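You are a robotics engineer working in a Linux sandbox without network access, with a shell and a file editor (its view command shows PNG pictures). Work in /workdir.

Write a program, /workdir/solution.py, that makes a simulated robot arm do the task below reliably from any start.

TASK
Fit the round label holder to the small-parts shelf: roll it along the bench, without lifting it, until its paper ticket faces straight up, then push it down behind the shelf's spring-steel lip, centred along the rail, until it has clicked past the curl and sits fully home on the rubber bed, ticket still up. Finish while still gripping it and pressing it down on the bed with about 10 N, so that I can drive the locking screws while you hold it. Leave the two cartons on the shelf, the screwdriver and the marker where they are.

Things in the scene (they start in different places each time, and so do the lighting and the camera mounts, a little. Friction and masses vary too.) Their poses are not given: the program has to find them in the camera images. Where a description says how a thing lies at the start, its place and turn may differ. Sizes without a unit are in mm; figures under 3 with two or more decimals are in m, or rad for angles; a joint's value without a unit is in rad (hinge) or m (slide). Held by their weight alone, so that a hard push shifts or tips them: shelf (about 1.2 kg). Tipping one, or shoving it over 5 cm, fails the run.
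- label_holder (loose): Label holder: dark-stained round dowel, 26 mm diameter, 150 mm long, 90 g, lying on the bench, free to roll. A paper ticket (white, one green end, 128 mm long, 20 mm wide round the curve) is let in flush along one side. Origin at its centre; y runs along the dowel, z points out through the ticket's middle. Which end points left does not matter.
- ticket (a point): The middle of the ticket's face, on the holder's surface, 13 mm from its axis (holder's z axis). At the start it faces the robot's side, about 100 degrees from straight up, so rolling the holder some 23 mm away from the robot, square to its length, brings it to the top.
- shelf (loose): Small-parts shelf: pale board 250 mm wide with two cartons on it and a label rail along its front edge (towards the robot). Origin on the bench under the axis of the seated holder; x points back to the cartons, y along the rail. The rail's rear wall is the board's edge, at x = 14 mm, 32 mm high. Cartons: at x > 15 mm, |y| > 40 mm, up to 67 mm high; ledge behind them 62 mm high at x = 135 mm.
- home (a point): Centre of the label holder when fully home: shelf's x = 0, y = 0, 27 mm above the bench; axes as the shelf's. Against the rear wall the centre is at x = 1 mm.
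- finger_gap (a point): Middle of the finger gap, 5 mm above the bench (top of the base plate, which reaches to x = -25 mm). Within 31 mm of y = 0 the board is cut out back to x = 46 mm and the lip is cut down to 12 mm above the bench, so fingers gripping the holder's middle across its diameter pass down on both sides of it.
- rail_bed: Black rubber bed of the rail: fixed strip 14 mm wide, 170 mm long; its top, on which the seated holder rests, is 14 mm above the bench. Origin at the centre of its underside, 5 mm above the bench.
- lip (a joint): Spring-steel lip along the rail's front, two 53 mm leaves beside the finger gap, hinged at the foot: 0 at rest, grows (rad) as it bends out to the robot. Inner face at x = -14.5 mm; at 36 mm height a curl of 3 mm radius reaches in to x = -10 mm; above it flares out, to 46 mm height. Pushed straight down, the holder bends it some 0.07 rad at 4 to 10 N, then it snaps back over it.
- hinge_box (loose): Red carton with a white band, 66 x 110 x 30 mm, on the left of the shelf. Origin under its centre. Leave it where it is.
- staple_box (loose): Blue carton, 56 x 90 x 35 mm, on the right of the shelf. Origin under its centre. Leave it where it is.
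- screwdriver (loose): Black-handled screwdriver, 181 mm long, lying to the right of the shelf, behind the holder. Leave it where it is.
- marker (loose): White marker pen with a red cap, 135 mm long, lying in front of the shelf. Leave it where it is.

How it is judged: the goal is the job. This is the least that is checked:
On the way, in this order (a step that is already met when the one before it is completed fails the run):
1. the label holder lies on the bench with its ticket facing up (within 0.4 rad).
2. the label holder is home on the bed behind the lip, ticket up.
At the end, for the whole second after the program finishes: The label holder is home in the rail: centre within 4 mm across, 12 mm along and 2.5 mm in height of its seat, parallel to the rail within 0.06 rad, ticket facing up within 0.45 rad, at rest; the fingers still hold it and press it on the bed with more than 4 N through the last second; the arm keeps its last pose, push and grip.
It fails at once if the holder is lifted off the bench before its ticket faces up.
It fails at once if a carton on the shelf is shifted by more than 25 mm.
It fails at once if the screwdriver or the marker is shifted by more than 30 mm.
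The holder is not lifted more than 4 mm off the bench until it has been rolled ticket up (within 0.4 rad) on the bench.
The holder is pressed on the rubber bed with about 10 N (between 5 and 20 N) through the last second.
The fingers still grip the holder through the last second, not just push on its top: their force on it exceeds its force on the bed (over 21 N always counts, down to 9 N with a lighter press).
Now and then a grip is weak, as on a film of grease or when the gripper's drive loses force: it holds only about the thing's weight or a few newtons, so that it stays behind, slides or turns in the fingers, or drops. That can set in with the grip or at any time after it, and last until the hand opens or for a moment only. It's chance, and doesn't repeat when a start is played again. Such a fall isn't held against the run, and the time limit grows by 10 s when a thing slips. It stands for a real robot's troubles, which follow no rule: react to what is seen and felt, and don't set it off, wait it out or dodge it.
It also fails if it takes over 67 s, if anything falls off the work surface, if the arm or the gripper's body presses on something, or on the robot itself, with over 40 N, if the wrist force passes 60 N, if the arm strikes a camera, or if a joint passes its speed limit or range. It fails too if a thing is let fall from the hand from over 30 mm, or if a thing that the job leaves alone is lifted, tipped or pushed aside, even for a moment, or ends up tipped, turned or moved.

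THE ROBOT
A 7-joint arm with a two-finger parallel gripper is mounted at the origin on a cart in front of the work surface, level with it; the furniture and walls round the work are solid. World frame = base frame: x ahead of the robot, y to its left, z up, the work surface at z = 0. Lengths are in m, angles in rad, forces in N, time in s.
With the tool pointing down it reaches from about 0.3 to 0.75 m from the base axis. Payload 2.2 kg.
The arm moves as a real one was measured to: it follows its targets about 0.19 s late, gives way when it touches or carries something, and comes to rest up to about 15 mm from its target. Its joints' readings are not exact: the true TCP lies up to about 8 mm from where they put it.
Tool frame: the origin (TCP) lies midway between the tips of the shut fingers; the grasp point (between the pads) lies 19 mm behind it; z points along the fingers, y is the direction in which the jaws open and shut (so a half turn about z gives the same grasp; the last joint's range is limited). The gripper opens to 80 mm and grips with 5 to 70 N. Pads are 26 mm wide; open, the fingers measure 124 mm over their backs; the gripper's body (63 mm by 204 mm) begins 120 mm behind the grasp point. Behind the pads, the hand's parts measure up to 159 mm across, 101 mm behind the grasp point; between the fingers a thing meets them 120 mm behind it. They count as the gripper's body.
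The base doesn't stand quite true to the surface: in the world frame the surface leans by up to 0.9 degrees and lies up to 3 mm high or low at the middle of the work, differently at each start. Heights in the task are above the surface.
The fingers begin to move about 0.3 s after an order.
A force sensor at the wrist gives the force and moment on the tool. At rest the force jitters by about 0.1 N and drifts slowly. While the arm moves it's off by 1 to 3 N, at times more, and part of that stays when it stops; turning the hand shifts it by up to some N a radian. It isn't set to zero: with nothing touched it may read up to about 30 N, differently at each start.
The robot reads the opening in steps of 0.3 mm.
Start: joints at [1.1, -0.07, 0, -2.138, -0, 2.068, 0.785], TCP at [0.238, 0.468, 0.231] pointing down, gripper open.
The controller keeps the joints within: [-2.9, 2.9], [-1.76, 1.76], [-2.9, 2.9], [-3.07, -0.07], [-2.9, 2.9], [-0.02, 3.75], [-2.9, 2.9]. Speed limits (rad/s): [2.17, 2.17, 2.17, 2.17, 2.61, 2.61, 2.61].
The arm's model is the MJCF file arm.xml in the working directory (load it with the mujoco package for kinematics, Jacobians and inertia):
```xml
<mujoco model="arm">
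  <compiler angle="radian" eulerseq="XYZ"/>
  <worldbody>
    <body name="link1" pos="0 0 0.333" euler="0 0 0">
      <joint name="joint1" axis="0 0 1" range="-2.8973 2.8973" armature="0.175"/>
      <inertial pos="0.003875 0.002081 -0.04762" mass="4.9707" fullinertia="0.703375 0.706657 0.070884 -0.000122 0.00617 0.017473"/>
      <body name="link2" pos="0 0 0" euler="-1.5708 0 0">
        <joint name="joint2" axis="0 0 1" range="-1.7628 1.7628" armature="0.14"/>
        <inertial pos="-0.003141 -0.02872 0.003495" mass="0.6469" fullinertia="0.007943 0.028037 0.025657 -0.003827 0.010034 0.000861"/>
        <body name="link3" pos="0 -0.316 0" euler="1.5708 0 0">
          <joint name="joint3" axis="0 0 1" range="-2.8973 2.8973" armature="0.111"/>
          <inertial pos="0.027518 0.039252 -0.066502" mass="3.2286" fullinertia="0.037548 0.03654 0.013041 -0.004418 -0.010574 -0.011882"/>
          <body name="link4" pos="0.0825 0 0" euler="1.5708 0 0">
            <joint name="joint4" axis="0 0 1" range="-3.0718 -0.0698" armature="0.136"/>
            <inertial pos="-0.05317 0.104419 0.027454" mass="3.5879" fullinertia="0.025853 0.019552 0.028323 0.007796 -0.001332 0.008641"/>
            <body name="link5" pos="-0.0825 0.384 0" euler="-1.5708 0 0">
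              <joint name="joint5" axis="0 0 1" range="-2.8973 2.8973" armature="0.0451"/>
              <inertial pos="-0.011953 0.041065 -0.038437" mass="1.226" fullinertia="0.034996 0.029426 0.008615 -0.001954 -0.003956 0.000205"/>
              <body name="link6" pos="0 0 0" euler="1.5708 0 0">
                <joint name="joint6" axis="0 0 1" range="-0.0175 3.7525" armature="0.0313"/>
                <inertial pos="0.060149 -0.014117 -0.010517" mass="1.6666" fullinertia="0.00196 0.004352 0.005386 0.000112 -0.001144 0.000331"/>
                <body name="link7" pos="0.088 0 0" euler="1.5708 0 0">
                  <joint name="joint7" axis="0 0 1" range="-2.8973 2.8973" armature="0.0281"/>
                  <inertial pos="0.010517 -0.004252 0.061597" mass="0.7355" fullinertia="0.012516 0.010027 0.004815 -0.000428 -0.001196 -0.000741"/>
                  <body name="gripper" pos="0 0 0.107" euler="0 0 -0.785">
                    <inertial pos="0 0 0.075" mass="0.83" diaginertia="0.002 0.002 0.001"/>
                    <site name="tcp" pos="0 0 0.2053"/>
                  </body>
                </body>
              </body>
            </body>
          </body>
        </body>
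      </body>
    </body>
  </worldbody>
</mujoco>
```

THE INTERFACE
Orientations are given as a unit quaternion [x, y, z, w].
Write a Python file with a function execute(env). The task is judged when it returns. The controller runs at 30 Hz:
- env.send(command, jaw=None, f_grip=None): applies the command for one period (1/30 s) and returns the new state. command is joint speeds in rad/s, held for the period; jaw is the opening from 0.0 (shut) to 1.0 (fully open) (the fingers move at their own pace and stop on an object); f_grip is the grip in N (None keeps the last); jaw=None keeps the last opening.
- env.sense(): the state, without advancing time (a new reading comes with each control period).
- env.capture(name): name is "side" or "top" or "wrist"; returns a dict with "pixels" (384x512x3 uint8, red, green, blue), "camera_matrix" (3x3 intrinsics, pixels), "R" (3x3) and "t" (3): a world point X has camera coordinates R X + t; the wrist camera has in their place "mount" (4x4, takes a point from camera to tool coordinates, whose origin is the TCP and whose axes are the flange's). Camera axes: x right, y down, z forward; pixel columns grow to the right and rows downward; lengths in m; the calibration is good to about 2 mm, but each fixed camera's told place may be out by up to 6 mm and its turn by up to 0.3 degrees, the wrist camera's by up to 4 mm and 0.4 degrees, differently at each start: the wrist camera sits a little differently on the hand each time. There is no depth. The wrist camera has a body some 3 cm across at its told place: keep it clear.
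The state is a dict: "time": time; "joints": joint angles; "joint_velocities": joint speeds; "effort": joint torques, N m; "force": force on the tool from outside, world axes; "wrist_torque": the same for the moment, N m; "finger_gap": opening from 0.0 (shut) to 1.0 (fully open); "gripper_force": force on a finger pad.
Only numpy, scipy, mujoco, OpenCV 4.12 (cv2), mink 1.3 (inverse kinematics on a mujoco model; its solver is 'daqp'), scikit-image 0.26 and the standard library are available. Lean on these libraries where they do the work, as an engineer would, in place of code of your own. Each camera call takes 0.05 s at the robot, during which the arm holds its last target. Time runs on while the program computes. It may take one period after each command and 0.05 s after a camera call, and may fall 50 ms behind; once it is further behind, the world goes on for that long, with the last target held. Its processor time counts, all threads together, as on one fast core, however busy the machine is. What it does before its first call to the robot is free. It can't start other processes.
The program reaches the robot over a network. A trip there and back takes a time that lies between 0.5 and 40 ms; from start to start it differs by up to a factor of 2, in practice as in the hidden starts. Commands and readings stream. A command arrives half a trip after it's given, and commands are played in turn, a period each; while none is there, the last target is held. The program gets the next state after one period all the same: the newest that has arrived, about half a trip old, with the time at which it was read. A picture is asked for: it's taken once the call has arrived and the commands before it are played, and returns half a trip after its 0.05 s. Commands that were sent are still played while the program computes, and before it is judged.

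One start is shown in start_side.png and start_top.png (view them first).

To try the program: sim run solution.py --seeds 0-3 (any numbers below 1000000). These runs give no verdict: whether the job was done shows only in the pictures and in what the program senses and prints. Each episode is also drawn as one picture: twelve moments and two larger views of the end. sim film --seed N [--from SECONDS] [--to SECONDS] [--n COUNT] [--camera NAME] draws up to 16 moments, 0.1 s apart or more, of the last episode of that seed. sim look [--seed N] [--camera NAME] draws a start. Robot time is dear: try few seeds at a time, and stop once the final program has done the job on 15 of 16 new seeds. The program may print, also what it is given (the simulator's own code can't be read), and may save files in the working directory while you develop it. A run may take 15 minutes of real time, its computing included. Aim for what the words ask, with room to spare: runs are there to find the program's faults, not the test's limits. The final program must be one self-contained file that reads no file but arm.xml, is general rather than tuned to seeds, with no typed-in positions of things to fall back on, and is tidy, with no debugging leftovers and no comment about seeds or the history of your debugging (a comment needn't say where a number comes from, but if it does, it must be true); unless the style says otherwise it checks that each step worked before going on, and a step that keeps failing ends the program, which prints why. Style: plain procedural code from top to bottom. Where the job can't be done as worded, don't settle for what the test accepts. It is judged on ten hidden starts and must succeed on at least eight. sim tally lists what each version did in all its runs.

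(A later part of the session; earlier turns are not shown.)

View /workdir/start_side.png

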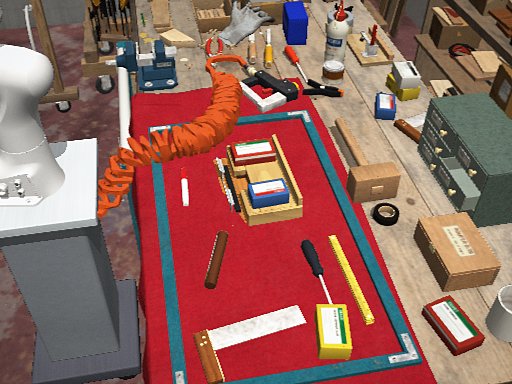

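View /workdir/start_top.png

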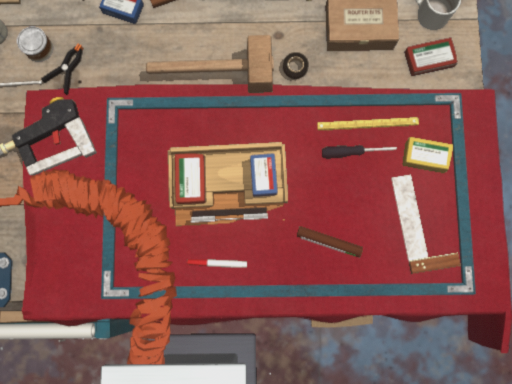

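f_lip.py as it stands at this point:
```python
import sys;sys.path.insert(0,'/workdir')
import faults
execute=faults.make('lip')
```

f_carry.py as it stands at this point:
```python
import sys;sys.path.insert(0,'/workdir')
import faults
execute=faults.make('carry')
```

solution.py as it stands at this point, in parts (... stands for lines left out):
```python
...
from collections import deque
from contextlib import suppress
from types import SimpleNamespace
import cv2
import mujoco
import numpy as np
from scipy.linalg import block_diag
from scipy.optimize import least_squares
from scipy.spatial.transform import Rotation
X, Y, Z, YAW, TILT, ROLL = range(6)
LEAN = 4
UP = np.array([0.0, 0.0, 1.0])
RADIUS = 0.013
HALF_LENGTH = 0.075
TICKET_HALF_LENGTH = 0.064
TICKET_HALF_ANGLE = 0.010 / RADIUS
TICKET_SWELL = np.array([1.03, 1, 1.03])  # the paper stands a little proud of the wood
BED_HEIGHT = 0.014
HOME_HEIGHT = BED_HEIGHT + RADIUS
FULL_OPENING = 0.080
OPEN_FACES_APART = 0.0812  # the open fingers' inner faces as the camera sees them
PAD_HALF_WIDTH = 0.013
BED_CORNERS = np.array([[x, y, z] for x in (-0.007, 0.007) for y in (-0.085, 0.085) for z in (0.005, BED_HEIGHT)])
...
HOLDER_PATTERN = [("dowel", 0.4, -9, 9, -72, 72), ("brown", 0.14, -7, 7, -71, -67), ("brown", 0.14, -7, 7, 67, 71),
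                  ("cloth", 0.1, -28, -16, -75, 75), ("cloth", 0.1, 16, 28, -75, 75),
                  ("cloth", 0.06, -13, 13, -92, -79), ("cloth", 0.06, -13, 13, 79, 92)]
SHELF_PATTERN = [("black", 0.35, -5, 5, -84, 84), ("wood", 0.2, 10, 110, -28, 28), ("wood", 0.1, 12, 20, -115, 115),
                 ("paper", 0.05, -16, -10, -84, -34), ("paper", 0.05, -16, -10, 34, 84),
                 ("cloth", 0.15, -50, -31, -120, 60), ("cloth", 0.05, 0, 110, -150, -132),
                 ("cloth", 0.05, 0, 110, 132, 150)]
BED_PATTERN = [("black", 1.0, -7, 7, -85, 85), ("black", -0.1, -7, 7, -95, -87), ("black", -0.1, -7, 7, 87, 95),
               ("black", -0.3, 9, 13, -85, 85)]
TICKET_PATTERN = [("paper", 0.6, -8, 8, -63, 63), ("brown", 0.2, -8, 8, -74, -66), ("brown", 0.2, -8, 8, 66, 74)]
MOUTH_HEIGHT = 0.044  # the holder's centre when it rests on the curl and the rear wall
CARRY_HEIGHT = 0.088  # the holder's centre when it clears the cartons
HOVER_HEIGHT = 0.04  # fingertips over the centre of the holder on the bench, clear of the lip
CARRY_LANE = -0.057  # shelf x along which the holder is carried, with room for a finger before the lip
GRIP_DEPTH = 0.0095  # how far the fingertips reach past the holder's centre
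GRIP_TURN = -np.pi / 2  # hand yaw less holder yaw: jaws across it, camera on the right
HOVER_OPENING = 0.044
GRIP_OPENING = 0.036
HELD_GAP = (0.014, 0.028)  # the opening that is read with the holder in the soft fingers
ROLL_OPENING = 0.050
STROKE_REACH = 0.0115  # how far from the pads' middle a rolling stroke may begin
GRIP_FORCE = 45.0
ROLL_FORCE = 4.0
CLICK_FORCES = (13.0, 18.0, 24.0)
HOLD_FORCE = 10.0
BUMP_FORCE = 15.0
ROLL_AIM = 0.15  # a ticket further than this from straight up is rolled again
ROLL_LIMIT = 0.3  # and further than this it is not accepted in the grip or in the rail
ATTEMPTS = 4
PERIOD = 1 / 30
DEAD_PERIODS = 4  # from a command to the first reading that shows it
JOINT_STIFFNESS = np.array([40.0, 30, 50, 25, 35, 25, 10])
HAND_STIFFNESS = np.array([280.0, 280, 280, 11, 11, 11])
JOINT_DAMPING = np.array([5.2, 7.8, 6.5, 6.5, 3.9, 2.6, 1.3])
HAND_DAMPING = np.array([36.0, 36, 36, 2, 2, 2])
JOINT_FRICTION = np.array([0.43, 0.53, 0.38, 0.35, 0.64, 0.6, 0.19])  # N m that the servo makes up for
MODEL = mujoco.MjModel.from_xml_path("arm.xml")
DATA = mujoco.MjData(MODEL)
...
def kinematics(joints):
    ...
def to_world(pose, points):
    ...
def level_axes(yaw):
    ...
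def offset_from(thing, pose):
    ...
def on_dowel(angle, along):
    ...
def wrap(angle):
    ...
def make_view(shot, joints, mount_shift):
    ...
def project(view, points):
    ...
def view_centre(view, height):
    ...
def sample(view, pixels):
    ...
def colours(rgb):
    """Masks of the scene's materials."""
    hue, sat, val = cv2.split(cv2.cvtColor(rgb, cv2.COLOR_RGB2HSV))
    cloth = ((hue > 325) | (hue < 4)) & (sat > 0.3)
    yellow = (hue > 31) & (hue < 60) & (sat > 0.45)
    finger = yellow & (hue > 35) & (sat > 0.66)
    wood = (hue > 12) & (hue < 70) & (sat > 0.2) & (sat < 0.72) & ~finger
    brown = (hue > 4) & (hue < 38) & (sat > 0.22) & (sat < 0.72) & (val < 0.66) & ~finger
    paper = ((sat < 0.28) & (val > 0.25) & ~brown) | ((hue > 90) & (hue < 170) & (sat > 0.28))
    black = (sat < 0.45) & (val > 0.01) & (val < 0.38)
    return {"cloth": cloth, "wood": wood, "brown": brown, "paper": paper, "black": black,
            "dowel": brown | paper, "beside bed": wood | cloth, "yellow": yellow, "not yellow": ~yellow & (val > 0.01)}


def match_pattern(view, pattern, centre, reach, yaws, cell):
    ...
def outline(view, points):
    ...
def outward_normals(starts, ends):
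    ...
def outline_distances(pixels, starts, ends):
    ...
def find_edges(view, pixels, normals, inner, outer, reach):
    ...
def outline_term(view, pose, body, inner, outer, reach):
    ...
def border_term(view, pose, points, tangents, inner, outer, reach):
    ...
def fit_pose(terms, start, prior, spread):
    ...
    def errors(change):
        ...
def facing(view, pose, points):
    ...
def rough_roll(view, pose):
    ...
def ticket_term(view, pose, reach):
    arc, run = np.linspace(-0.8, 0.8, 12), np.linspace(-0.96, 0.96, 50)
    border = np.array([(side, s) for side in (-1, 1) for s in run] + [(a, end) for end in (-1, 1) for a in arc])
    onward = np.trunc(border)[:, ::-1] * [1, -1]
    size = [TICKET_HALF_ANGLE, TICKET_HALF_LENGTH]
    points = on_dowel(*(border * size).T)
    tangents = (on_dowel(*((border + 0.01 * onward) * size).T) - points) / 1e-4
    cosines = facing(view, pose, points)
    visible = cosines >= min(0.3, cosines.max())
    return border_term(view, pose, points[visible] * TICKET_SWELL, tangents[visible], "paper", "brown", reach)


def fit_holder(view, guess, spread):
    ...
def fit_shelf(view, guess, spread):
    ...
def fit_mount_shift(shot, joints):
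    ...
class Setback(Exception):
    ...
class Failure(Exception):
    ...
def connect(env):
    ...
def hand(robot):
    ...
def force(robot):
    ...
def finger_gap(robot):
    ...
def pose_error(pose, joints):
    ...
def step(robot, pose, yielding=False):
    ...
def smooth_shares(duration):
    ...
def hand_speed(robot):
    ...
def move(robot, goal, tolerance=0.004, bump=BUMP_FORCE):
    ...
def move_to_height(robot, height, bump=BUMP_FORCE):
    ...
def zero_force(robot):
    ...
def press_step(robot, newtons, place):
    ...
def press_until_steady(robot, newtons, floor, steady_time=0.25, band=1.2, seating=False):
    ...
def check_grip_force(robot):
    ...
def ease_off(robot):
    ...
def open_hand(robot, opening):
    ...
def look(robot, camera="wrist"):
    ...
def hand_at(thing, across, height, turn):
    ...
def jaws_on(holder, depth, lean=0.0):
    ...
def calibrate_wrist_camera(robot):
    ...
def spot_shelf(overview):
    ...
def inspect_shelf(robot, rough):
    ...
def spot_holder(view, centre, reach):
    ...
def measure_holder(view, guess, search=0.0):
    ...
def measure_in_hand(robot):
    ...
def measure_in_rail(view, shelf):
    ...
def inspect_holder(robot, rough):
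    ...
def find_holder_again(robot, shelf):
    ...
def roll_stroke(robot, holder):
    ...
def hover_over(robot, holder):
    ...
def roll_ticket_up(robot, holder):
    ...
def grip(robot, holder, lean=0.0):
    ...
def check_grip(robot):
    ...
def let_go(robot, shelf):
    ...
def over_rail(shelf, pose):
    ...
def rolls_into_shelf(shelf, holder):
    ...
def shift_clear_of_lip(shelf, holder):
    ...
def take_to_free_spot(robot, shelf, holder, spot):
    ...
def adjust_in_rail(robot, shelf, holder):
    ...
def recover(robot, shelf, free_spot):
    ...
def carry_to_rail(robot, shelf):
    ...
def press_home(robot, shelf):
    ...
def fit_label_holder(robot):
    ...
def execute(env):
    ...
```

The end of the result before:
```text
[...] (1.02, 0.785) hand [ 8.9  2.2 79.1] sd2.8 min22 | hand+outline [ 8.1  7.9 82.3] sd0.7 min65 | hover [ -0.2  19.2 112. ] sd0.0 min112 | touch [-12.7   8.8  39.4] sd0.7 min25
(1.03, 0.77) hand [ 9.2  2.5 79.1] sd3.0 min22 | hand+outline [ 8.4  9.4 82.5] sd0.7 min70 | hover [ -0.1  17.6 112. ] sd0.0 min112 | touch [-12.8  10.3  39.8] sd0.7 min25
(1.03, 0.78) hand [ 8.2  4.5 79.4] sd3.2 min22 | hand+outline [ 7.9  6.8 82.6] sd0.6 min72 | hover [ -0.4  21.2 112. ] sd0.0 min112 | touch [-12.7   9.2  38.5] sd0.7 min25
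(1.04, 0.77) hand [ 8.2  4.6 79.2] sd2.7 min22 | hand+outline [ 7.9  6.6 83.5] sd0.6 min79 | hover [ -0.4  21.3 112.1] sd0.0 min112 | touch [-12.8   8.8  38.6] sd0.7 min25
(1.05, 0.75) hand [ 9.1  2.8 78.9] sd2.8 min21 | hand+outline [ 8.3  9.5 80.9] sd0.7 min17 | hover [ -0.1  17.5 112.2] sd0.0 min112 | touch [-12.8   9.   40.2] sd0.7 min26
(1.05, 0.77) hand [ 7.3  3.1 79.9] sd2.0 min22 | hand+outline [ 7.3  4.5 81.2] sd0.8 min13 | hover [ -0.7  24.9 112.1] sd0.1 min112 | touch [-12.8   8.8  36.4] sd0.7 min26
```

```bash
cd /workdir; sed -n 1,85p solution.py; echo ......; sed -n '/-- arm/,$p' solution.py; awk 'length>120{print FILENAME": "FNR}' solution.py
```

```bash
cd /workdir; sim run f_lip.py --seeds 5; sim run f_carry.py --seeds 3
```

```text
"""Roll the label holder ticket-up, click it into the shelf's rail and hold it pressed on the bed.

A thing's pose is an array [x, y, z, yaw, tilt, roll]. Its own y runs along the holder or the rail,
yaw is the heading of its x (away from the robot), tilt raises its +y end, and roll turns the
ticket from straight up towards +x. A hand pose is [x, y, z, yaw, lean] of the TCP, fingers down;
lean swings the hand in the plane of its jaws and so rolls a gripped holder.
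"""
from collections import deque
from contextlib import suppress
from types import SimpleNamespace

import cv2
import mujoco
import numpy as np
from scipy.linalg import block_diag
from scipy.optimize import least_squares
from scipy.spatial.transform import Rotation

X, Y, Z, YAW, TILT, ROLL = range(6)
LEAN = 4
UP = np.array([0.0, 0.0, 1.0])

RADIUS = 0.013
HALF_LENGTH = 0.075
TICKET_HALF_LENGTH = 0.064
TICKET_HALF_ANGLE = 0.010 / RADIUS
TICKET_SWELL = np.array([1.03, 1, 1.03])  # the paper stands a little proud of the wood
BED_HEIGHT = 0.014
HOME_HEIGHT = BED_HEIGHT + RADIUS
FULL_OPENING = 0.080
OPEN_FACES_APART = 0.0812  # the open fingers' inner faces as the camera sees them
PAD_HALF_WIDTH = 0.013
BED_CORNERS = np.array([[x, y, z] for x in (-0.007, 0.007) for y in (-0.085, 0.085) for z in (0.005, BED_HEIGHT)])

# Plan-view patterns: (colour, weight, x from, x to, y from, y to), in mm in the thing's frame.
HOLDER_PATTERN = [("dowel", 0.4, -9, 9, -72, 72), ("brown", 0.14, -7, 7, -71, -67), ("brown", 0.14, -7, 7, 67, 71),
                  ("cloth", 0.1, -28, -16, -75, 75), ("cloth", 0.1, 16, 28, -75, 75),
                  ("cloth", 0.06, -13, 13, -92, -79), ("cloth", 0.06, -13, 13, 79, 92)]
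SHELF_PATTERN = [("black", 0.35, -5, 5, -84, 84), ("wood", 0.2, 10, 110, -28, 28), ("wood", 0.1, 12, 20, -115, 115),
                 ("paper", 0.05, -16, -10, -84, -34), ("paper", 0.05, -16, -10, 34, 84),
                 ("cloth", 0.15, -50, -31, -120, 60), ("cloth", 0.05, 0, 110, -150, -132),
                 ("cloth", 0.05, 0, 110, 132, 150)]
BED_PATTERN = [("black", 1.0, -7, 7, -85, 85), ("black", -0.1, -7, 7, -95, -87), ("black", -0.1, -7, 7, 87, 95),
               ("black", -0.3, 9, 13, -85, 85)]
TICKET_PATTERN = [("paper", 0.6, -8, 8, -63, 63), ("brown", 0.2, -8, 8, -74, -66), ("brown", 0.2, -8, 8, 66, 74)]

MOUTH_HEIGHT = 0.044  # the holder's centre when it rests on the curl and the rear wall
CARRY_HEIGHT = 0.088  # the holder's centre when it clears the cartons
HOVER_HEIGHT = 0.04  # fingertips over the centre of the holder on the bench, clear of the lip
CARRY_LANE = -0.057  # shelf x along which the holder is carried, with room for a finger before the lip
GRIP_DEPTH = 0.0095  # how far the fingertips reach past the holder's centre
GRIP_TURN = -np.pi / 2  # hand yaw less holder yaw: jaws across it, camera on the right
HOVER_OPENING = 0.044
GRIP_OPENING = 0.036
HELD_GAP = (0.014, 0.028)  # the opening that is read with the holder in the soft fingers
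ROLL_OPENING = 0.050
STROKE_REACH = 0.0115  # how far from the pads' middle a rolling stroke may begin
GRIP_FORCE = 45.0
ROLL_FORCE = 4.0
CLICK_FORCES = (13.0, 18.0, 24.0)
HOLD_FORCE = 10.0
BUMP_FORCE = 15.0
ROLL_AIM = 0.15  # a ticket further than this from straight up is rolled again
ROLL_LIMIT = 0.3  # and further than this it is not accepted in the grip or in the rail
ATTEMPTS = 4

PERIOD = 1 / 30
DEAD_PERIODS = 4  # from a command to the first reading that shows it
JOINT_STIFFNESS = np.array([40.0, 30, 50, 25, 35, 25, 10])
HAND_STIFFNESS = np.array([280.0, 280, 280, 11, 11, 11])
JOINT_DAMPING = np.array([5.2, 7.8, 6.5, 6.5, 3.9, 2.6, 1.3])
HAND_DAMPING = np.array([36.0, 36, 36, 2, 2, 2])
JOINT_FRICTION = np.array([0.43, 0.53, 0.38, 0.35, 0.64, 0.6, 0.19])  # N m that the servo makes up for
MODEL = mujoco.MjModel.from_xml_path("arm.xml")
DATA = mujoco.MjData(MODEL)
cv2.setNumThreads(1)


# ---------------------------------------------------------------- geometry

def kinematics(joints):
    """Position, rotation and Jacobian of the TCP."""
    DATA.qpos[:] = joints
    mujoco.mj_kinematics(MODEL, DATA)
    mujoco.mj_comPos(MODEL, DATA)
......
# ---------------------------------------------------------------- arm

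class Setback(Exception):
    """A step went wrong in a way that a fresh grip may put right."""


class Failure(Exception):
    """The job cannot go on."""


def connect(env):
    state = env.sense()
    robot = SimpleNamespace(env=env, state=state, target=state["joints"].copy(), wanted=state["joints"].copy(),
                            advance=np.zeros(7), sliding=np.zeros(7), trim=np.zeros(7), yielding=False,
                            zero=state["force"].copy(), mount_shift=np.zeros(3), opening=FULL_OPENING, holding=False)
    robot.pose = robot.parked = hand(robot)
    robot.recent_poses = deque([robot.pose], maxlen=DEAD_PERIODS + 1)
    return robot


def hand(robot):
    """The hand pose that the joints report."""
    tcp, turn, _ = kinematics(robot.state["joints"])
    return np.r_[tcp, np.arctan2(turn[1, 0], turn[0, 0]), np.arcsin(turn[2, 1])]


def force(robot):
    return robot.state["force"] - robot.zero


def finger_gap(robot):
    return robot.state["finger_gap"] * FULL_OPENING


def pose_error(pose, joints):
    """Twist from where the joints put the hand to pose, and the Jacobian there."""
    tcp, turn, jacobian = kinematics(joints)
    down = Rotation.from_euler("ZX", [pose[YAW], np.pi - pose[LEAN]]).as_matrix()
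    return np.r_[pose[:3] - tcp, Rotation.from_matrix(down @ turn.T).as_rotvec()], jacobian


def step(robot, pose, yielding=False):
    """One control period towards pose.

    The arm is a soft spring between its targets and its joints. The targets are set ahead to supply
    the torque that inertia, damping and friction take, and feedback trims what is left. If yielding,
    there is no feedback on the height, so that a pose below a surface presses on it.
    """
    twist, jacobian = pose_error(pose, robot.wanted)
    elbow_up = -0.1 * robot.wanted[2] * np.eye(7)[2]
    advance = np.linalg.pinv(jacobian) @ (twist - jacobian @ elbow_up) + elbow_up
    acceleration = (advance - robot.advance) / PERIOD ** 2
    robot.wanted, robot.advance, robot.pose = robot.wanted + advance, advance, np.array(pose)
    robot.recent_poses.append(robot.pose)
    robot.yielding = yielding

    mujoco.mj_makeM(MODEL, DATA)
    torque = np.zeros(7)
    mujoco.mj_mulM(MODEL, DATA, torque, acceleration * (not yielding))
    torque += 0.95 * (np.diag(JOINT_DAMPING) + jacobian.T @ np.diag(HAND_DAMPING) @ jacobian) @ advance / PERIOD
    stiffness = np.diag(JOINT_STIFFNESS) + jacobian.T @ np.diag(HAND_STIFFNESS) @ jacobian

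    miss, jacobian = pose_error(robot.recent_poses[0], robot.state["joints"])
    to_joints = np.linalg.pinv(jacobian) * [1, 1, not yielding, 1, 1, 1]
    error = to_joints @ miss
    robot.sliding = np.clip(robot.sliding + to_joints @ twist / 0.002 + 12 * error, -1, 1)
    robot.trim = np.clip(robot.trim + 1.7 * PERIOD * error / max(1, np.abs(error).max() / 0.006), -0.15, 0.15)
    offset = np.linalg.solve(stiffness, torque + JOINT_FRICTION * robot.sliding) + 0.5 * error + robot.trim
    speeds = (robot.wanted + offset - robot.target) / PERIOD
    speeds /= max(1, np.abs(speeds).max() / 1.9)
    robot.target = robot.target + speeds * PERIOD
    robot.state = robot.env.send(speeds, robot.opening / FULL_OPENING, GRIP_FORCE)
    if robot.holding and finger_gap(robot) < HELD_GAP[0]:
        robot.holding = False
        raise Setback("the holder slipped out of the fingers")


def smooth_shares(duration):
    share = np.linspace(0, 1, int(duration / PERIOD) + 2)[1:]
    return share ** 3 * (10 - 15 * share + 6 * share ** 2)


def hand_speed(robot):
    return np.linalg.norm(kinematics(robot.state["joints"])[2][:3] @ robot.state["joint_velocities"])


def move(robot, goal, tolerance=0.004, bump=BUMP_FORCE):
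    """Move straight through free space and wait to arrive; a sudden force is a setback."""
    start = robot.pose
    distance, (turn, lean) = np.linalg.norm(goal[:3] - start[:3]), np.abs(goal - start)[YAW:]
    duration = 0.4 + max(2.8 * np.sqrt(distance), distance / 0.28, 0.9 * turn, 3.0 * lean)
    forces = deque([robot.state["force"]], maxlen=20)
    for share in [*smooth_shares(duration), *np.ones(40)]:
        step(robot, start + share * (goal - start))
        forces.append(robot.state["force"])
        if np.linalg.norm(forces[-1] - forces[0]) > bump:
            raise Setback("the hand met something on its way")
        twist, _ = pose_error(goal, robot.state["joints"])
        miss = max(np.linalg.norm(twist[:3]), HALF_LENGTH * np.linalg.norm(twist[3:]), 0.15 * hand_speed(robot))
        if share == 1 and miss < tolerance:
            return
    if miss > tolerance + 0.004:
        raise Setback("the hand did not get to where it was sent")


def move_to_height(robot, height, bump=BUMP_FORCE):
    move(robot, np.r_[robot.pose[:2], height, robot.pose[YAW:]], bump=bump)


def zero_force(robot):
    readings = []
    for _ in range(5):
        step(robot, robot.pose)
        readings.append(robot.state["force"])
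    robot.zero = np.mean(readings, axis=0)


def press_step(robot, newtons, place):
    """One period of pressing down with this force at place (x, y)."""
    pose = np.r_[place, robot.pose[Z:]]
    pose[Z] -= PERIOD * np.clip(0.0035 * (newtons - force(robot)[Z]), -0.02, 0.02)
    step(robot, pose, yielding=True)


def press_until_steady(robot, newtons, floor, steady_time=0.25, band=1.2, seating=False):
    """Go down until this force is borne without sinking; the fingertips must stay above floor.

    While seating, the hand also gives way sideways so as not to shove the shelf, and minds its grip.
    """
    heights = deque(maxlen=int(steady_time / PERIOD))
    start = robot.pose[:2]
    for _ in range(int(8 / PERIOD)):
        place = robot.pose[:2]
        if seating:
            check_grip_force(robot)
            sideways = force(robot)[:2] - force(robot)[:2].clip(-1.2, 1.2)
            place = np.clip(place + 0.0015 * PERIOD * sideways, start - 0.004, start + 0.004)
        press_step(robot, newtons, place)
        heights.append(hand(robot)[Z])
        if heights[-1] < floor:
            raise Setback("the fingers sank too far while pressing")
        if abs(force(robot)[Z] - newtons) > band:
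            heights.clear()
        elif len(heights) == heights.maxlen and np.ptp(heights) < 0.0003:
            return
    raise Setback("the pressing force did not settle")


def check_grip_force(robot):
    if robot.state["gripper_force"] < GRIP_FORCE / 2:
        raise Setback("the grip has lost its force")


def ease_off(robot):
    """Take the push off gently, so that position feedback can take over."""
    start = robot.pose
    goal = np.r_[start[:2], hand(robot)[Z] + 0.002, start[YAW:]]
    for share in smooth_shares(0.45):
        step(robot, start + share * (goal - start), yielding=True)


def open_hand(robot, opening):
    robot.opening, robot.holding = opening, False
    for _ in range(int(1.5 / PERIOD)):
        if abs(finger_gap(robot) - opening) < 0.002:
            return
        step(robot, robot.pose)


def look(robot, camera="wrist"):
    """Take a picture once the hand is still."""
    for _ in range(20):
        if hand_speed(robot) < 0.004:
            break
        step(robot, robot.pose, robot.yielding)
    shot = robot.env.capture(camera)
    robot.state = robot.env.sense()
    return make_view(shot, robot.state["joints"], robot.mount_shift)


def hand_at(thing, across, height, turn):
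    """Hand pose at an offset from a thing's origin, turned from its yaw."""
    return np.r_[thing[:3] + np.array([across, 0, height]) @ level_axes(thing[YAW]), thing[YAW] + turn, 0]


def jaws_on(holder, depth, lean=0.0):
    """Hand pose with the jaws across the holder and the fingertips this far past its axis."""
    pose = hand_at(holder, -depth * np.sin(lean), -depth * np.cos(lean), GRIP_TURN)
    pose[LEAN] = lean
    return pose


# ---------------------------------------------------------------- finding things

def calibrate_wrist_camera(robot):
    for _ in range(ATTEMPTS):
        robot.mount_shift, count = fit_mount_shift(robot.env.capture("wrist"), robot.state["joints"])
        if count > 70 and np.linalg.norm(robot.mount_shift) < 0.009:
            return
    raise Failure("the wrist camera does not show the fingers where they should be")


def spot_shelf(overview):
    shelf, score = match_pattern(overview, SHELF_PATTERN, view_centre(overview, BED_HEIGHT), 0.35,
                                 np.arange(-0.7, 0.71, 0.07), 0.004)
    if score < 0.65:
        raise Failure("the shelf is not to be seen from above")
    shelf[Z] = 0
    return shelf


def inspect_shelf(robot, rough):
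    """Measure the empty rail with the wrist camera. The last look does not insist on both of its ends."""
    viewpoint = np.r_[to_world(rough, [0.008, -0.012, 0]), rough[YAW]]
    for height, end_points in ((0.09, 4), (0.13, 4), (0.11, 0)):
        move(robot, hand_at(viewpoint, 0, height, GRIP_TURN))
        view = look(robot)
        guess, _ = match_pattern(view, BED_PATTERN, rough[:3] + BED_HEIGHT * UP, 0.03,
                                 rough[YAW] + np.linspace(-0.12, 0.12, 13), 0.0015)
        guess[Z] = rough[Z]
        shelf, outline_count, end_count = fit_shelf(view, guess, [0.005, 0.008, 0.005, 0.05])
        if outline_count > 70 and end_count >= end_points and abs(shelf[Z]) < 0.018:
            return shelf
    raise Failure("the rail's rubber bed cannot be made out")


def spot_holder(view, centre, reach):
    """Rough pose of the holder on the bench, or None. Of its two yaws, takes the one the wrist can reach."""
    holder, score = match_pattern(view, HOLDER_PATTERN, centre, reach, np.arange(0, np.pi, 0.12), 0.004)
    least_yaw = np.arctan2(holder[Y], holder[X]) - 0.4
    holder[YAW] = least_yaw + (holder[YAW] - least_yaw) % np.pi
    return holder if score > 0.78 else None


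def measure_holder(view, guess, search=0.0):
    """Pose of the holder on the bench, searching this far round guess. An unseen ticket is underneath."""
    if search:
        guess, _ = match_pattern(view, HOLDER_PATTERN, guess[:3], search,
                                 guess[YAW] + np.linspace(-0.16, 0.16, 9), 0.002)
    holder, outline_count, ticket_count = fit_holder(view, guess, [0.005, 0.005, 0.004, 0.05, 0.005])
    if outline_count + ticket_count < 60 or abs(holder[Z] - guess[Z]) > 0.02:
        raise Setback("the holder is not where it was expected")
    if ticket_count < 8:
        holder[ROLL] = rough_roll(view, holder) or -np.pi
    return holder


def measure_in_hand(robot):
    """Pose of the gripped holder."""
    view, tcp = look(robot), hand(robot)
    guess = np.r_[tcp[:3] + GRIP_DEPTH * UP, tcp[YAW] - GRIP_TURN, 0, 0]
    holder, _, ticket_count = fit_holder(view, guess, [0.0002, 0.005, 0.004, 0.01, 0.03])
    if ticket_count < 35:
        raise Setback("the ticket is not to be seen between the fingers")
    return holder


def measure_in_rail(view, shelf):
    """Pose of the holder if it lies in the rail or in its mouth with the ticket in sight, else None."""
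    best, best_count = None, 40
    for height in (MOUTH_HEIGHT, HOME_HEIGHT):
        ticket, _ = match_pattern(view, TICKET_PATTERN, shelf[:3] + (height + RADIUS) * UP, 0.02, [shelf[YAW]], 0.002)
        guess = np.r_[to_world(shelf, [0.001, offset_from(shelf, ticket)[Y], height]), shelf[YAW], 0, 0]
        holder, _, count = fit_holder(view, guess, [0.0004, 0.005, 0.004, 0.01, 0.01])
        across, _, up = offset_from(shelf, holder)
        if count > best_count and abs(across) < 0.005 and abs(up - height) < 0.009:
            best, best_count = holder, count
    return best


def inspect_holder(robot, rough):
    """Measure the holder on the bench from straight above it, where the fingers hide none of it."""
    move(robot, hand_at(rough, -0.07, 0.08, 0))
    return measure_holder(look(robot), rough, search=0.03)


def find_holder_again(robot, shelf):
    """Look for the holder in the rail, then round the hand, then from above."""
    robot.opening = HOVER_OPENING
    if np.linalg.norm(robot.pose[:2] - shelf[:2]) < 0.04:
        if robot.pose[Z] < shelf[Z] + 0.06:
            move_to_height(robot, shelf[Z] + 0.07)
        move(robot, hand_at(shelf, 0, 0.075, GRIP_TURN))
        holder = measure_in_rail(look(robot), shelf)
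        if holder is not None:
            return holder
    robot.opening = FULL_OPENING
    move_to_height(robot, shelf[Z] + 0.14)
    view = look(robot)
    rough = spot_holder(view, np.r_[robot.pose[:2], shelf[Z] + RADIUS], 0.2)
    if rough is not None:
        return measure_holder(view, rough, search=0.01)
    move(robot, robot.parked, tolerance=0.02)
    overview = look(robot, "top")
    rough = spot_holder(overview, view_centre(overview, RADIUS), 0.4)
    if rough is None:
        raise Failure("the holder is nowhere to be seen on the bench or in the rail")
    move(robot, hand_at(rough, -0.07, 0.15, 0), tolerance=0.02)
    return inspect_holder(robot, rough)


# ---------------------------------------------------------------- the job

def roll_stroke(robot, holder):
    """Press both fingertips on the holder's top and roll it under their edges towards ticket-up.

    The hand travels twice as far as the holder, so a stroke rolls it by a pad's width at most.
    """
    across = level_axes(holder[YAW])[X]
    travel = np.clip(-RADIUS * holder[ROLL], -2 * STROKE_REACH, 2 * STROKE_REACH)
    robot.opening = ROLL_OPENING
    move(robot, hand_at(holder, -travel / 2, RADIUS + 0.012, 0))
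    holder = measure_holder(look(robot), holder)
    move(robot, hand_at(holder, -travel / 2, RADIUS + 0.004, 0), tolerance=0.0012)
    zero_force(robot)
    press_until_steady(robot, ROLL_FORCE, floor=holder[Z] + RADIUS - 0.007, steady_time=0.15)
    for _ in range(3):
        start, touched = robot.pose[:2], hand(robot)[:3]
        for share in smooth_shares(1.1 + abs(travel) / 0.016):
            press_step(robot, ROLL_FORCE, start + 2 * travel * share * across[:2])
            if abs((hand(robot)[:3] - touched) @ across) + 0.15 * hand_speed(robot) > 2 * abs(travel):
                break
        press_until_steady(robot, ROLL_FORCE, floor=holder[Z] + RADIUS - 0.007)
        holder[:3] += travel * across
        holder = measure_holder(look(robot), holder)
        lead = (hand(robot)[:3] - holder[:3]) @ across
        travel = np.clip(lead - RADIUS * holder[ROLL], -PAD_HALF_WIDTH, PAD_HALF_WIDTH) - lead
        if abs(travel) < 0.0013:
            break
    ease_off(robot)
    move_to_height(robot, holder[Z] + RADIUS + 0.012)
    return holder


def hover_over(robot, holder):
    """Bring the open jaws over the holder on the bench and measure it from there."""
    robot.opening = HOVER_OPENING
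    move(robot, hand_at(holder, 0, HOVER_HEIGHT, GRIP_TURN))
    return measure_holder(look(robot), holder, search=0.03)


def roll_ticket_up(robot, holder):
    """Roll the holder until it lies ticket-up, and end with the jaws over it."""
    for _ in range(ATTEMPTS):
        if abs(holder[ROLL]) > ROLL_AIM:
            holder = roll_stroke(robot, holder)
        if abs(holder[ROLL]) <= ROLL_AIM:
            holder = hover_over(robot, holder)
        if abs(holder[ROLL]) <= ROLL_AIM:
            print(f"on the bench: ticket {holder[ROLL]:+.2f} rad from straight up")
            return holder
    raise Failure("the holder does not stay ticket-up on the bench")


def grip(robot, holder, lean=0.0):
    """Grip the holder's middle across its diameter."""
    zero_force(robot)
    robot.opening = GRIP_OPENING
    move(robot, jaws_on(holder, -RADIUS - 0.005, lean), tolerance=0.0025, bump=7.0)
    move(robot, jaws_on(holder, GRIP_DEPTH, lean), tolerance=0.0008, bump=7.0)
    robot.opening = 0.0
    gaps = deque(maxlen=6)
    for _ in range(int(1.5 / PERIOD)):
        step(robot, robot.pose)
        gaps.append(finger_gap(robot))
        if HELD_GAP[0] < min(gaps) and max(gaps) < HELD_GAP[1]:
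            robot.holding = True
            return
    raise Setback("the fingers did not close on the holder")


def check_grip(robot):
    """The holder must sit firm, level, centred and ticket-up between the pads; returns its pose."""
    holder = measure_in_hand(robot)
    check_grip_force(robot)
    _, along, depth = -offset_from(holder, hand(robot))
    if (abs(holder[ROLL]) > ROLL_LIMIT or abs(holder[TILT]) > 0.1
            or abs(along) > 0.01 or abs(depth - GRIP_DEPTH) > 0.0055):
        raise Setback(f"the holder sits badly in the fingers (roll {holder[ROLL]:+.2f} rad, "
                      f"tilt {holder[TILT]:+.2f} rad, {along * 1000:+.0f} mm along, {depth * 1000:.0f} mm deep)")
    return holder


def let_go(robot, shelf):
    """Open the hand, first lowering the holder onto what is under it if it is held in the air."""
    if robot.holding and not robot.yielding:
        low = shelf[Z] + 0.012 + (MOUTH_HEIGHT - RADIUS if over_rail(shelf, robot.pose) else 0)
        with suppress(Setback):
            zero_force(robot)
            if robot.pose[Z] > low:
                move_to_height(robot, low, bump=6.0)
        with suppress(Setback):
            if robot.holding:
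                press_until_steady(robot, 3.0, floor=low - 0.02, steady_time=0.1)
    robot.holding = False
    ease_off(robot)
    open_hand(robot, GRIP_OPENING)


def over_rail(shelf, pose):
    across, along, _ = offset_from(shelf, pose)
    return abs(across) < 0.02 and abs(along) < 0.1


def rolls_into_shelf(shelf, holder):
    """Whether rolling the holder ticket-up would bring it or the fingers up against the shelf."""
    rolled = np.linspace([-RADIUS * holder[ROLL], -HALF_LENGTH, 0], [-RADIUS * holder[ROLL], HALF_LENGTH, 0], 16)
    places = [offset_from(shelf, point) for point in holder[:3] + rolled @ level_axes(holder[YAW])]
    return any(across > CARRY_LANE and abs(along) < 0.125 for across, along, _ in places)


def shift_clear_of_lip(shelf, holder):
    """How far along the rail from the holder's middle there is room for a finger between it and the lip."""
    across, along, _ = offset_from(shelf, holder)
    if across < CARRY_LANE + 0.002 or not 0.014 < abs(along) < 0.104:
        return 0.0
    return np.sign(along) * (0.01 if abs(along) < 0.058 else 0.106) - along


def take_to_free_spot(robot, shelf, holder, spot):
    """Take the holder from where it cannot be worked on and put it down at spot, where it can."""
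    if not over_rail(shelf, holder):
        holder = hover_over(robot, holder)
        axis = level_axes(holder[YAW])[Y]
        holder[:3] += shift_clear_of_lip(shelf, holder) * np.sign(axis @ level_axes(shelf[YAW])[Y]) * axis
        move(robot, hand_at(holder, 0, HOVER_HEIGHT, GRIP_TURN))
    grip(robot, holder)
    move_to_height(robot, shelf[Z] + CARRY_HEIGHT - GRIP_DEPTH)
    move(robot, hand_at(spot, RADIUS * holder[ROLL] / 2, CARRY_HEIGHT - GRIP_DEPTH - RADIUS, GRIP_TURN))
    let_go(robot, shelf)
    return find_holder_again(robot, shelf)


def adjust_in_rail(robot, shelf, holder):
    """Turn and slide a holder that lies in the rail towards ticket-up and centred, as far as the finger gap allows."""
    along = offset_from(shelf, holder)[Y]
    lean, slide = np.clip(holder[ROLL] / 2, -0.25, 0.25), np.clip(along / 2, -0.01, 0.01)
    axis = np.r_[level_axes(shelf[YAW])[Y], 0, 0, 0]
    start, end = holder + (slide - along) * axis, holder - (slide + along) * axis
    grip(robot, start, lean)
    move(robot, jaws_on(end, GRIP_DEPTH, -lean))
    open_hand(robot, GRIP_OPENING)
    move(robot, jaws_on(end, -0.035, -lean))
    return find_holder_again(robot, shelf)


def recover(robot, shelf, free_spot):
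    """After a setback, get the holder to where the job can go on; returns its pose and the shelf's."""
    holder = find_holder_again(robot, shelf)
    for _ in range(ATTEMPTS):
        if not over_rail(shelf, holder):
            break
        if abs(holder[ROLL]) < 0.8 * ROLL_LIMIT and abs(offset_from(shelf, holder)[Y]) < 0.012:
            return holder, shelf
        holder = adjust_in_rail(robot, shelf, holder)
    else:
        raise Failure("the holder cannot be put right in the rail")
    if np.linalg.norm(holder[:2] - free_spot[:2]) > 0.04:
        shelf = inspect_shelf(robot, shelf)
        move(robot, hand_at(holder, 0, 0.07, GRIP_TURN), tolerance=0.02)
        if shift_clear_of_lip(shelf, holder) or (abs(holder[ROLL]) > ROLL_AIM and rolls_into_shelf(shelf, holder)):
            holder = take_to_free_spot(robot, shelf, holder, free_spot)
    return holder, shelf


def carry_to_rail(robot, shelf):
    """Lift the holder, take it round the front of the shelf and line it up just over the lip."""
    check_grip(robot)
    height = CARRY_HEIGHT - GRIP_DEPTH
    move_to_height(robot, shelf[Z] + height)
    across, along, _ = offset_from(shelf, check_grip(robot))
    if across > CARRY_LANE and abs(along) > 0.11:
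        corner = np.r_[to_world(shelf, [0, np.sign(along) * 0.11, 0]), shelf[YAW]]
        move(robot, hand_at(corner, CARRY_LANE, height, GRIP_TURN), tolerance=0.02)
    move(robot, hand_at(shelf, CARRY_LANE, height, GRIP_TURN))
    holder = check_grip(robot)
    hand_from_holder = np.r_[hand(robot)[:LEAN] - holder[:TILT], 0]
    for clearance, tolerance in ((0.022, 0.002), (0.009, 0.0012)):
        move(robot, hand_at(shelf, 0.001, MOUTH_HEIGHT + clearance, 0) + hand_from_holder, tolerance)
    zero_force(robot)


def press_home(robot, shelf):
    """Click the gripped holder past the curl, see that it is home and leave it pressed on the bed."""
    home = np.r_[shelf[:3] + HOME_HEIGHT * UP, shelf[YAW]]
    holder = check_grip(robot)
    tips_at_home = home[Z] - (holder[Z] - hand(robot)[Z])
    for newtons in CLICK_FORCES:
        press_until_steady(robot, newtons, tips_at_home - 0.006, band=2.5, seating=True)
        if hand(robot)[Z] < tips_at_home + 0.006:
            break
    else:
        raise Setback("the holder does not pass the curl")
    floor = hand(robot)[Z] - 0.002
    press_until_steady(robot, HOLD_FORCE, floor, steady_time=0.6, seating=True)
    holder = check_grip(robot)
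    miss = offset_from(home, holder)
    report = (f"{miss[X] * 1000:+.1f} mm across, {miss[Y] * 1000:+.1f} mm along, {miss[Z] * 1000:+.1f} mm up, "
              f"skew {holder[YAW] - home[YAW]:+.3f} rad, ticket {holder[ROLL]:+.2f} rad")
    if np.any(np.abs(miss) > [0.005, 0.008, 0.006]) or abs(holder[YAW] - home[YAW]) > 0.05:
        raise Setback(f"the holder is not home: {report}")
    press_until_steady(robot, HOLD_FORCE, floor, seating=True)
    print(f"home: {report}; pressing with {force(robot)[Z]:.1f} N, gripping with {robot.state['gripper_force']:.0f} N")


def fit_label_holder(robot):
    calibrate_wrist_camera(robot)
    overview = look(robot, "top")
    shelf = spot_shelf(overview)
    holder = spot_holder(overview, view_centre(overview, RADIUS), 0.4)
    if holder is None:
        raise Failure("the holder is not to be seen from above")
    move(robot, hand_at(shelf, 0, 0.15, GRIP_TURN), tolerance=0.02)
    shelf = inspect_shelf(robot, shelf)
    holder = inspect_holder(robot, holder)
    free_spot = hand_at(holder, -RADIUS * holder[ROLL] / 2, 0, 0)
    for attempt in range(ATTEMPTS):
        try:
            if attempt:
                holder, shelf = recover(robot, shelf, free_spot)
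            if over_rail(shelf, holder):
                grip(robot, holder)
                holder[:3] -= offset_from(shelf, holder)[Y] * level_axes(shelf[YAW])[Y]
                move(robot, jaws_on(holder, GRIP_DEPTH))
            else:
                holder = roll_ticket_up(robot, holder)
                grip(robot, holder)
                carry_to_rail(robot, shelf)
            press_home(robot, shelf)
            return
        except Setback as setback:
            print(f"at {robot.state['time']:.1f} s: {setback}")
            let_go(robot, shelf)
    raise Failure(f"the holder is not home after {ATTEMPTS} attempts")


def execute(env):
    try:
        fit_label_holder(connect(env))
    except (Failure, Setback) as reason:
        print(f"stopped: {reason}")
```

```text
seed 5: ran (45.93 s, 0.31 s of it while the program computed)
  peaks (forces smoothed over 0.04 s; joint_speed as a share of its limit): {'wrist_N': 12.08, 'joint_speed': 0.73}
  printed:
      4.6 inspect_shelf [ 551.9 -107.8    0.9   18.3    0.    -0. ] (187, 10) rel [ -7.2   2.5 -91.5]
      7.7 measure_holder [  387.9  -381.7     8.7   346.      0.9 -1602.5] (189, 53) rel [ 63.4  -2.1 -84.3]
      9.1 measure_holder [  390.1  -380.6    10.2   350.6    -6.8 -1559.5] (174, 36) rel [ 12.5  -0.6 -25.4]
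      13.5 measure_holder [ 411.3 -375.9   10.4  349.9   -5.   -96.6] (145, 23) rel [ -9.7  -0.6 -11.6]
      16.8 measure_holder [ 410.8 -376.9    9.8  346.1   17.  -133.5] (212, 112) rel [ -3.7  -2.4 -40.3]
    on the bench: ticket -0.13 rad from straight up
      21.0 measure_in_hand [ 411.1 -376.1    9.9  348.5   21.2 -127.9] (153, 84) rel [0.  1.1 9.2]
      22.3 measure_in_hand [ 410.8 -376.7   85.5  351.8   17.7 -122.5] (153, 84) rel [0.1 1.1 9.1]
      24.3 measure_in_hand [ 493.2 -109.1   87.5   19.7   20.1 -124.5] (152, 84) rel [0.  1.  9.3]
    FAULT lip 24.7167
    at 25.7 s: the holder slipped out of the fingers
      27.9 measure_in_rail [ 553.3 -109.4   41.6   19.1   -0.8  611.1] (0, 70) rel [  1.8  -1.3 -35.4]
      27.9 measure_in_rail [ 553.4 -109.3   41.4   19.2    1.   606.5] (0, 70) rel [  1.9  -1.2 -35.6]
      36.5 measure_in_rail [ 554.3 -108.4   41.6   20.8   -5.4  129.1] (0, 124) rel [  2.8  -0.7 -34.1]
      36.5 measure_in_rail [ 554.3 -108.3   41.3   21.    -2.4  127.3] (0, 124) rel [  2.9  -0.7 -34.3]
      40.6 measure_in_hand [ 555.2 -106.8   39.2   24.9   17.4   68.3] (0, 86) rel [-0.   1.8  7.1]
      43.4 measure_in_hand [ 552.7 -104.8   27.3   22.9    1.5   78.2] (0, 86) rel [-0.   1.6  6.9]
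    home: +0.9 mm across, +3.0 mm along, -0.6 mm up, skew +0.005 rad, ticket +0.08 rad; pressing with 9.8 N, gripping with 45 N
    tag 168251 mount [-2.2  0.  -2.4]
    after [-1.3  1.6  9.9] [-1.3  1.7  9.7]
seed 5 drawn, picture: /workdir/pics/film_18_5.png
1 run
seed 3: ran (54.37 s, 0.43 s of it while the program computed)
  peaks (forces smoothed over 0.04 s; joint_speed as a share of its limit): {'wrist_N': 12.75, 'joint_speed': 0.73}
  printed:
      4.6 inspect_shelf [ 529.1 -148.6   -2.   142.2    0.    -0. ] (184, 10) rel [ -6.9  10.2 -94.9]
      7.1 measure_holder [  476.8  -320.9     8.3   544.5    -0.4 -1621.4] (191, 52) rel [ 66.8  -1.7 -85.4]
      9.1 measure_holder [  478.2  -320.6     9.7   545.2    -5.8 -1539. ] (204, 35) rel [ 11.6  -1.1 -24. ]
      13.5 measure_holder [ 497.7 -310.5   10.1  544.8   -3.1  -75.7] (149, 27) rel [ -9.8   0.1 -12.4]
      16.8 measure_holder [ 497.6 -311.6    9.5  547.9    7.3  -95.7] (214, 112) rel [ -3.3  -2.3 -40.2]
    on the bench: ticket -0.10 rad from straight up
      20.9 measure_in_hand [ 497.8 -310.8    8.9  549.    -0.8 -104.1] (148, 81) rel [0.3 0.9 8.5]
      22.2 measure_in_hand [ 498.3 -311.8   81.6  551.4   -2.3  -98.6] (148, 81) rel [0.3 1.  8.7]
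    FAULT carry 22.8583
    at 23.9 s: the holder slipped out of the fingers
      34.1 measure_holder [ 488.2 -274.8    9.7  141.    -0.  -124.4] (185, 122) rel [ 66.6   2.2 -86.1]
      36.3 inspect_shelf [ 529.1 -148.6   -2.1  141.7    0.    -0. ] (186, 10) rel [ -8.3  10.4 -90.2]
      38.7 measure_holder [ 489.  -275.7    9.6  143.3    2.9 -135.6] (214, 112) rel [ -0.7  -0.4 -40.5]
    on the bench: ticket -0.14 rad from straight up
      42.3 measure_in_hand [ 489.3 -274.8    9.6  146.4    2.4 -133.1] (150, 81) rel [0.1 0.7 9.3]
      43.6 measure_in_hand [ 490.2 -275.5   82.2  152.3   -1.  -126.1] (127, 81) rel [0.1 0.6 9.2]
      46.1 measure_in_hand [ 473.3 -155.7   85.2  145.8    3.2 -123.8] (146, 81) rel [0.1 0.6 9. ]
      48.5 measure_in_hand [ 529.8 -148.6   51.4  140.2   -0.  -118.6] (0, 81) rel [-0.   0.6  9.4]
      51.8 measure_in_hand [ 529.9 -148.    24.8  140.5   -3.1 -135.3] (0, 68) rel [-0.   0.6  9.6]
    home: +0.8 mm across, +0.4 mm along, -0.1 mm up, skew -0.001 rad, ticket -0.14 rad; pressing with 9.7 N, gripping with 45 N
    tag 169155 mount [0.8 0.9 1.4]
    after [-1.7  1.4  9.7] [-1.7  1.4  9.6]
seed 3 drawn, picture: /workdir/pics/film_19_3.png
1 run
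```

```bash
cd /workdir; python - <<'E'
s=open('solution.py').read()
def rep(a,b):
    global s
    assert a in s,a
    s=s.replace(a,b)
def between(a,b,new):
    global s
    i=s.index(a);j=s.index(b,i) if b else len(s);s=s[:i]+new+s[j:]
between("TICKET_HALF_ANGLE =","BED_HEIGHT =","TICKET_HALF_ANGLE = 0.81  # as the camera sees it\n")
rep(" * TICKET_SWELL","");rep("ticket_count < 35","ticket_count < 30");rep("(val < 0.66)","(val < 0.76)")
rep("+ 0.15 * hand_speed(robot) > 2","+ 0.1 * hand_speed(robot) > 2")
rep("any(across > CARRY_LANE and","any(across > CARRY_LANE + 0.008 and")
between("    if not over_rail(shelf, holder):\n        holder = hover_over","    grip(robot, holder)\n    move_to_height",'''    holder = hover_over(robot, holder)
    axis = level_axes(holder[YAW])[Y]
    holder[:3] += shift_clear_of_lip(shelf, holder) * np.sign(axis @ level_axes(shelf[YAW])[Y]) * axis
    move(robot, hand_at(holder, 0, HOVER_HEIGHT, GRIP_TURN))
''')
rep("Take the holder from where it cannot be worked on and put it down at spot, where it can.","Take a holder that has fallen too near the shelf to be worked on, and put it down at spot.")
between("    holder = inspect_holder(robot, holder)\n    free_spot","            if over_rail(shelf, holder):\n                grip",'''    free_spot = None  # where the holder was first rolled ticket-up; until then it must not be lifted
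    for attempt in range(ATTEMPTS):
        try:
            if attempt == 0:
                holder = inspect_holder(robot, holder)
            elif free_spot is None:
                holder = find_holder_again(robot, shelf)
            else:
                holder, shelf = recover(robot, shelf, free_spot)
''')
rep("                holder = roll_ticket_up(robot, holder)\n","                holder = roll_ticket_up(robot, holder)\n                if free_spot is None:\n                    free_spot = hand_at(holder, -STROKE_REACH, 0, 0)\n")
rep("JOINT_STIFFNESS = ","# The arm's springs and dampers, at the joints and at the hand, fitted to its measured motion.\nJOINT_STIFFNESS = ")
rep("MODEL = mujoco","""FRICTION_SWING = 0.002  # rad of joint travel over which that torque builds up
FRICTION_GAIN = 12.0  # and its share that is added each period per rad of error
ERROR_GAIN = 0.5
TRIM_RATE = 1.7  # 1/s
TRIM_ERROR_CAP = 0.006
MAX_JOINT_SPEED = 1.9

MODEL = mujoco""")
rep("twist / 0.002 + 12 * error","twist / FRICTION_SWING + FRICTION_GAIN * error")
rep("    robot.trim = np.clip(robot.trim + 1.7 * PERIOD * error / max(1, np.abs(error).max() / 0.006), -0.15, 0.15)","    capped_error = error / max(1, np.abs(error).max() / TRIM_ERROR_CAP)\n    robot.trim = np.clip(robot.trim + TRIM_RATE * PERIOD * capped_error, -0.15, 0.15)")
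rep("+ 0.5 * error +","+ ERROR_GAIN * error +");rep(".max() / 1.9)",".max() / MAX_JOINT_SPEED)")
open('solution.py','w').write(s)
E
awk 'length>120{print FNR}' solution.py; OMP_NUM_THREADS=1 python t5.py | tail -4; sim run solution.py --seeds 1001-1004
```

```text
[[99 99 96 99 99 99 99 99 96 96 99 98 99 99 98 98 99 95 95 96 96 99 97 99]
 [79 78 74 73 77 76 76 78 79 78 78 76 74 79 77 78 79 79 77 81 74 74 81 76]
 [91 94 95 91 91 91 95 90 90 90 92 93 92 89 88 90 92 93 93 93 91 87 92 92]
 [68 69 78 65 63 59 81 59 64 56 65 63 67 57 60 78 68 75 67 67 66 69 61 82]]
seed 1001: ran (33.19 s, 0.25 s of it while the program computed)
  peaks (forces smoothed over 0.04 s; joint_speed as a share of its limit): {'wrist_N': 11.28, 'joint_speed': 0.73}
  printed:
    on the bench: ticket +0.01 rad from straight up
    home: +2.1 mm across, +0.1 mm along, -2.3 mm up, skew +0.000 rad, ticket +0.04 rad; pressing with 8.8 N, gripping with 45 N
seed 1002: ran (30.71 s, 0.39 s of it while the program computed)
  peaks (forces smoothed over 0.04 s; joint_speed as a share of its limit): {'wrist_N': 14.36, 'joint_speed': 0.75}
  printed:
    on the bench: ticket -0.02 rad from straight up
    home: +0.8 mm across, +0.3 mm along, -0.7 mm up, skew -0.000 rad, ticket +0.00 rad; pressing with 9.1 N, gripping with 45 N
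seed 1003: ran (32.52 s, 0.39 s of it while the program computed)
  peaks (forces smoothed over 0.04 s; joint_speed as a share of its limit): {'wrist_N': 13.72, 'joint_speed': 0.66}
  printed:
    on the bench: ticket +0.04 rad from straight up
    home: +0.9 mm across, +0.4 mm along, -1.4 mm up, skew -0.002 rad, ticket +0.08 rad; pressing with 9.2 N, gripping with 45 N
seed 1004: ran (33.0 s, 0.41 s of it while the program computed)
  peaks (forces smoothed over 0.04 s; joint_speed as a share of its limit): {'wrist_N': 13.56, 'joint_speed': 0.73}
  printed:
    on the bench: ticket -0.06 rad from straight up
    home: +1.3 mm across, +0.4 mm along, -2.1 mm up, skew -0.003 rad, ticket -0.07 rad; pressing with 9.8 N, gripping with 45 N
seed 1001 drawn, picture: /workdir/pics/film_23_1001.png
seed 1002 drawn, picture: /workdir/pics/film_23_1002.png
seed 1003 drawn, picture: /workdir/pics/film_23_1003.png
seed 1004 drawn, picture: /workdir/pics/film_23_1004.png
4 run
```

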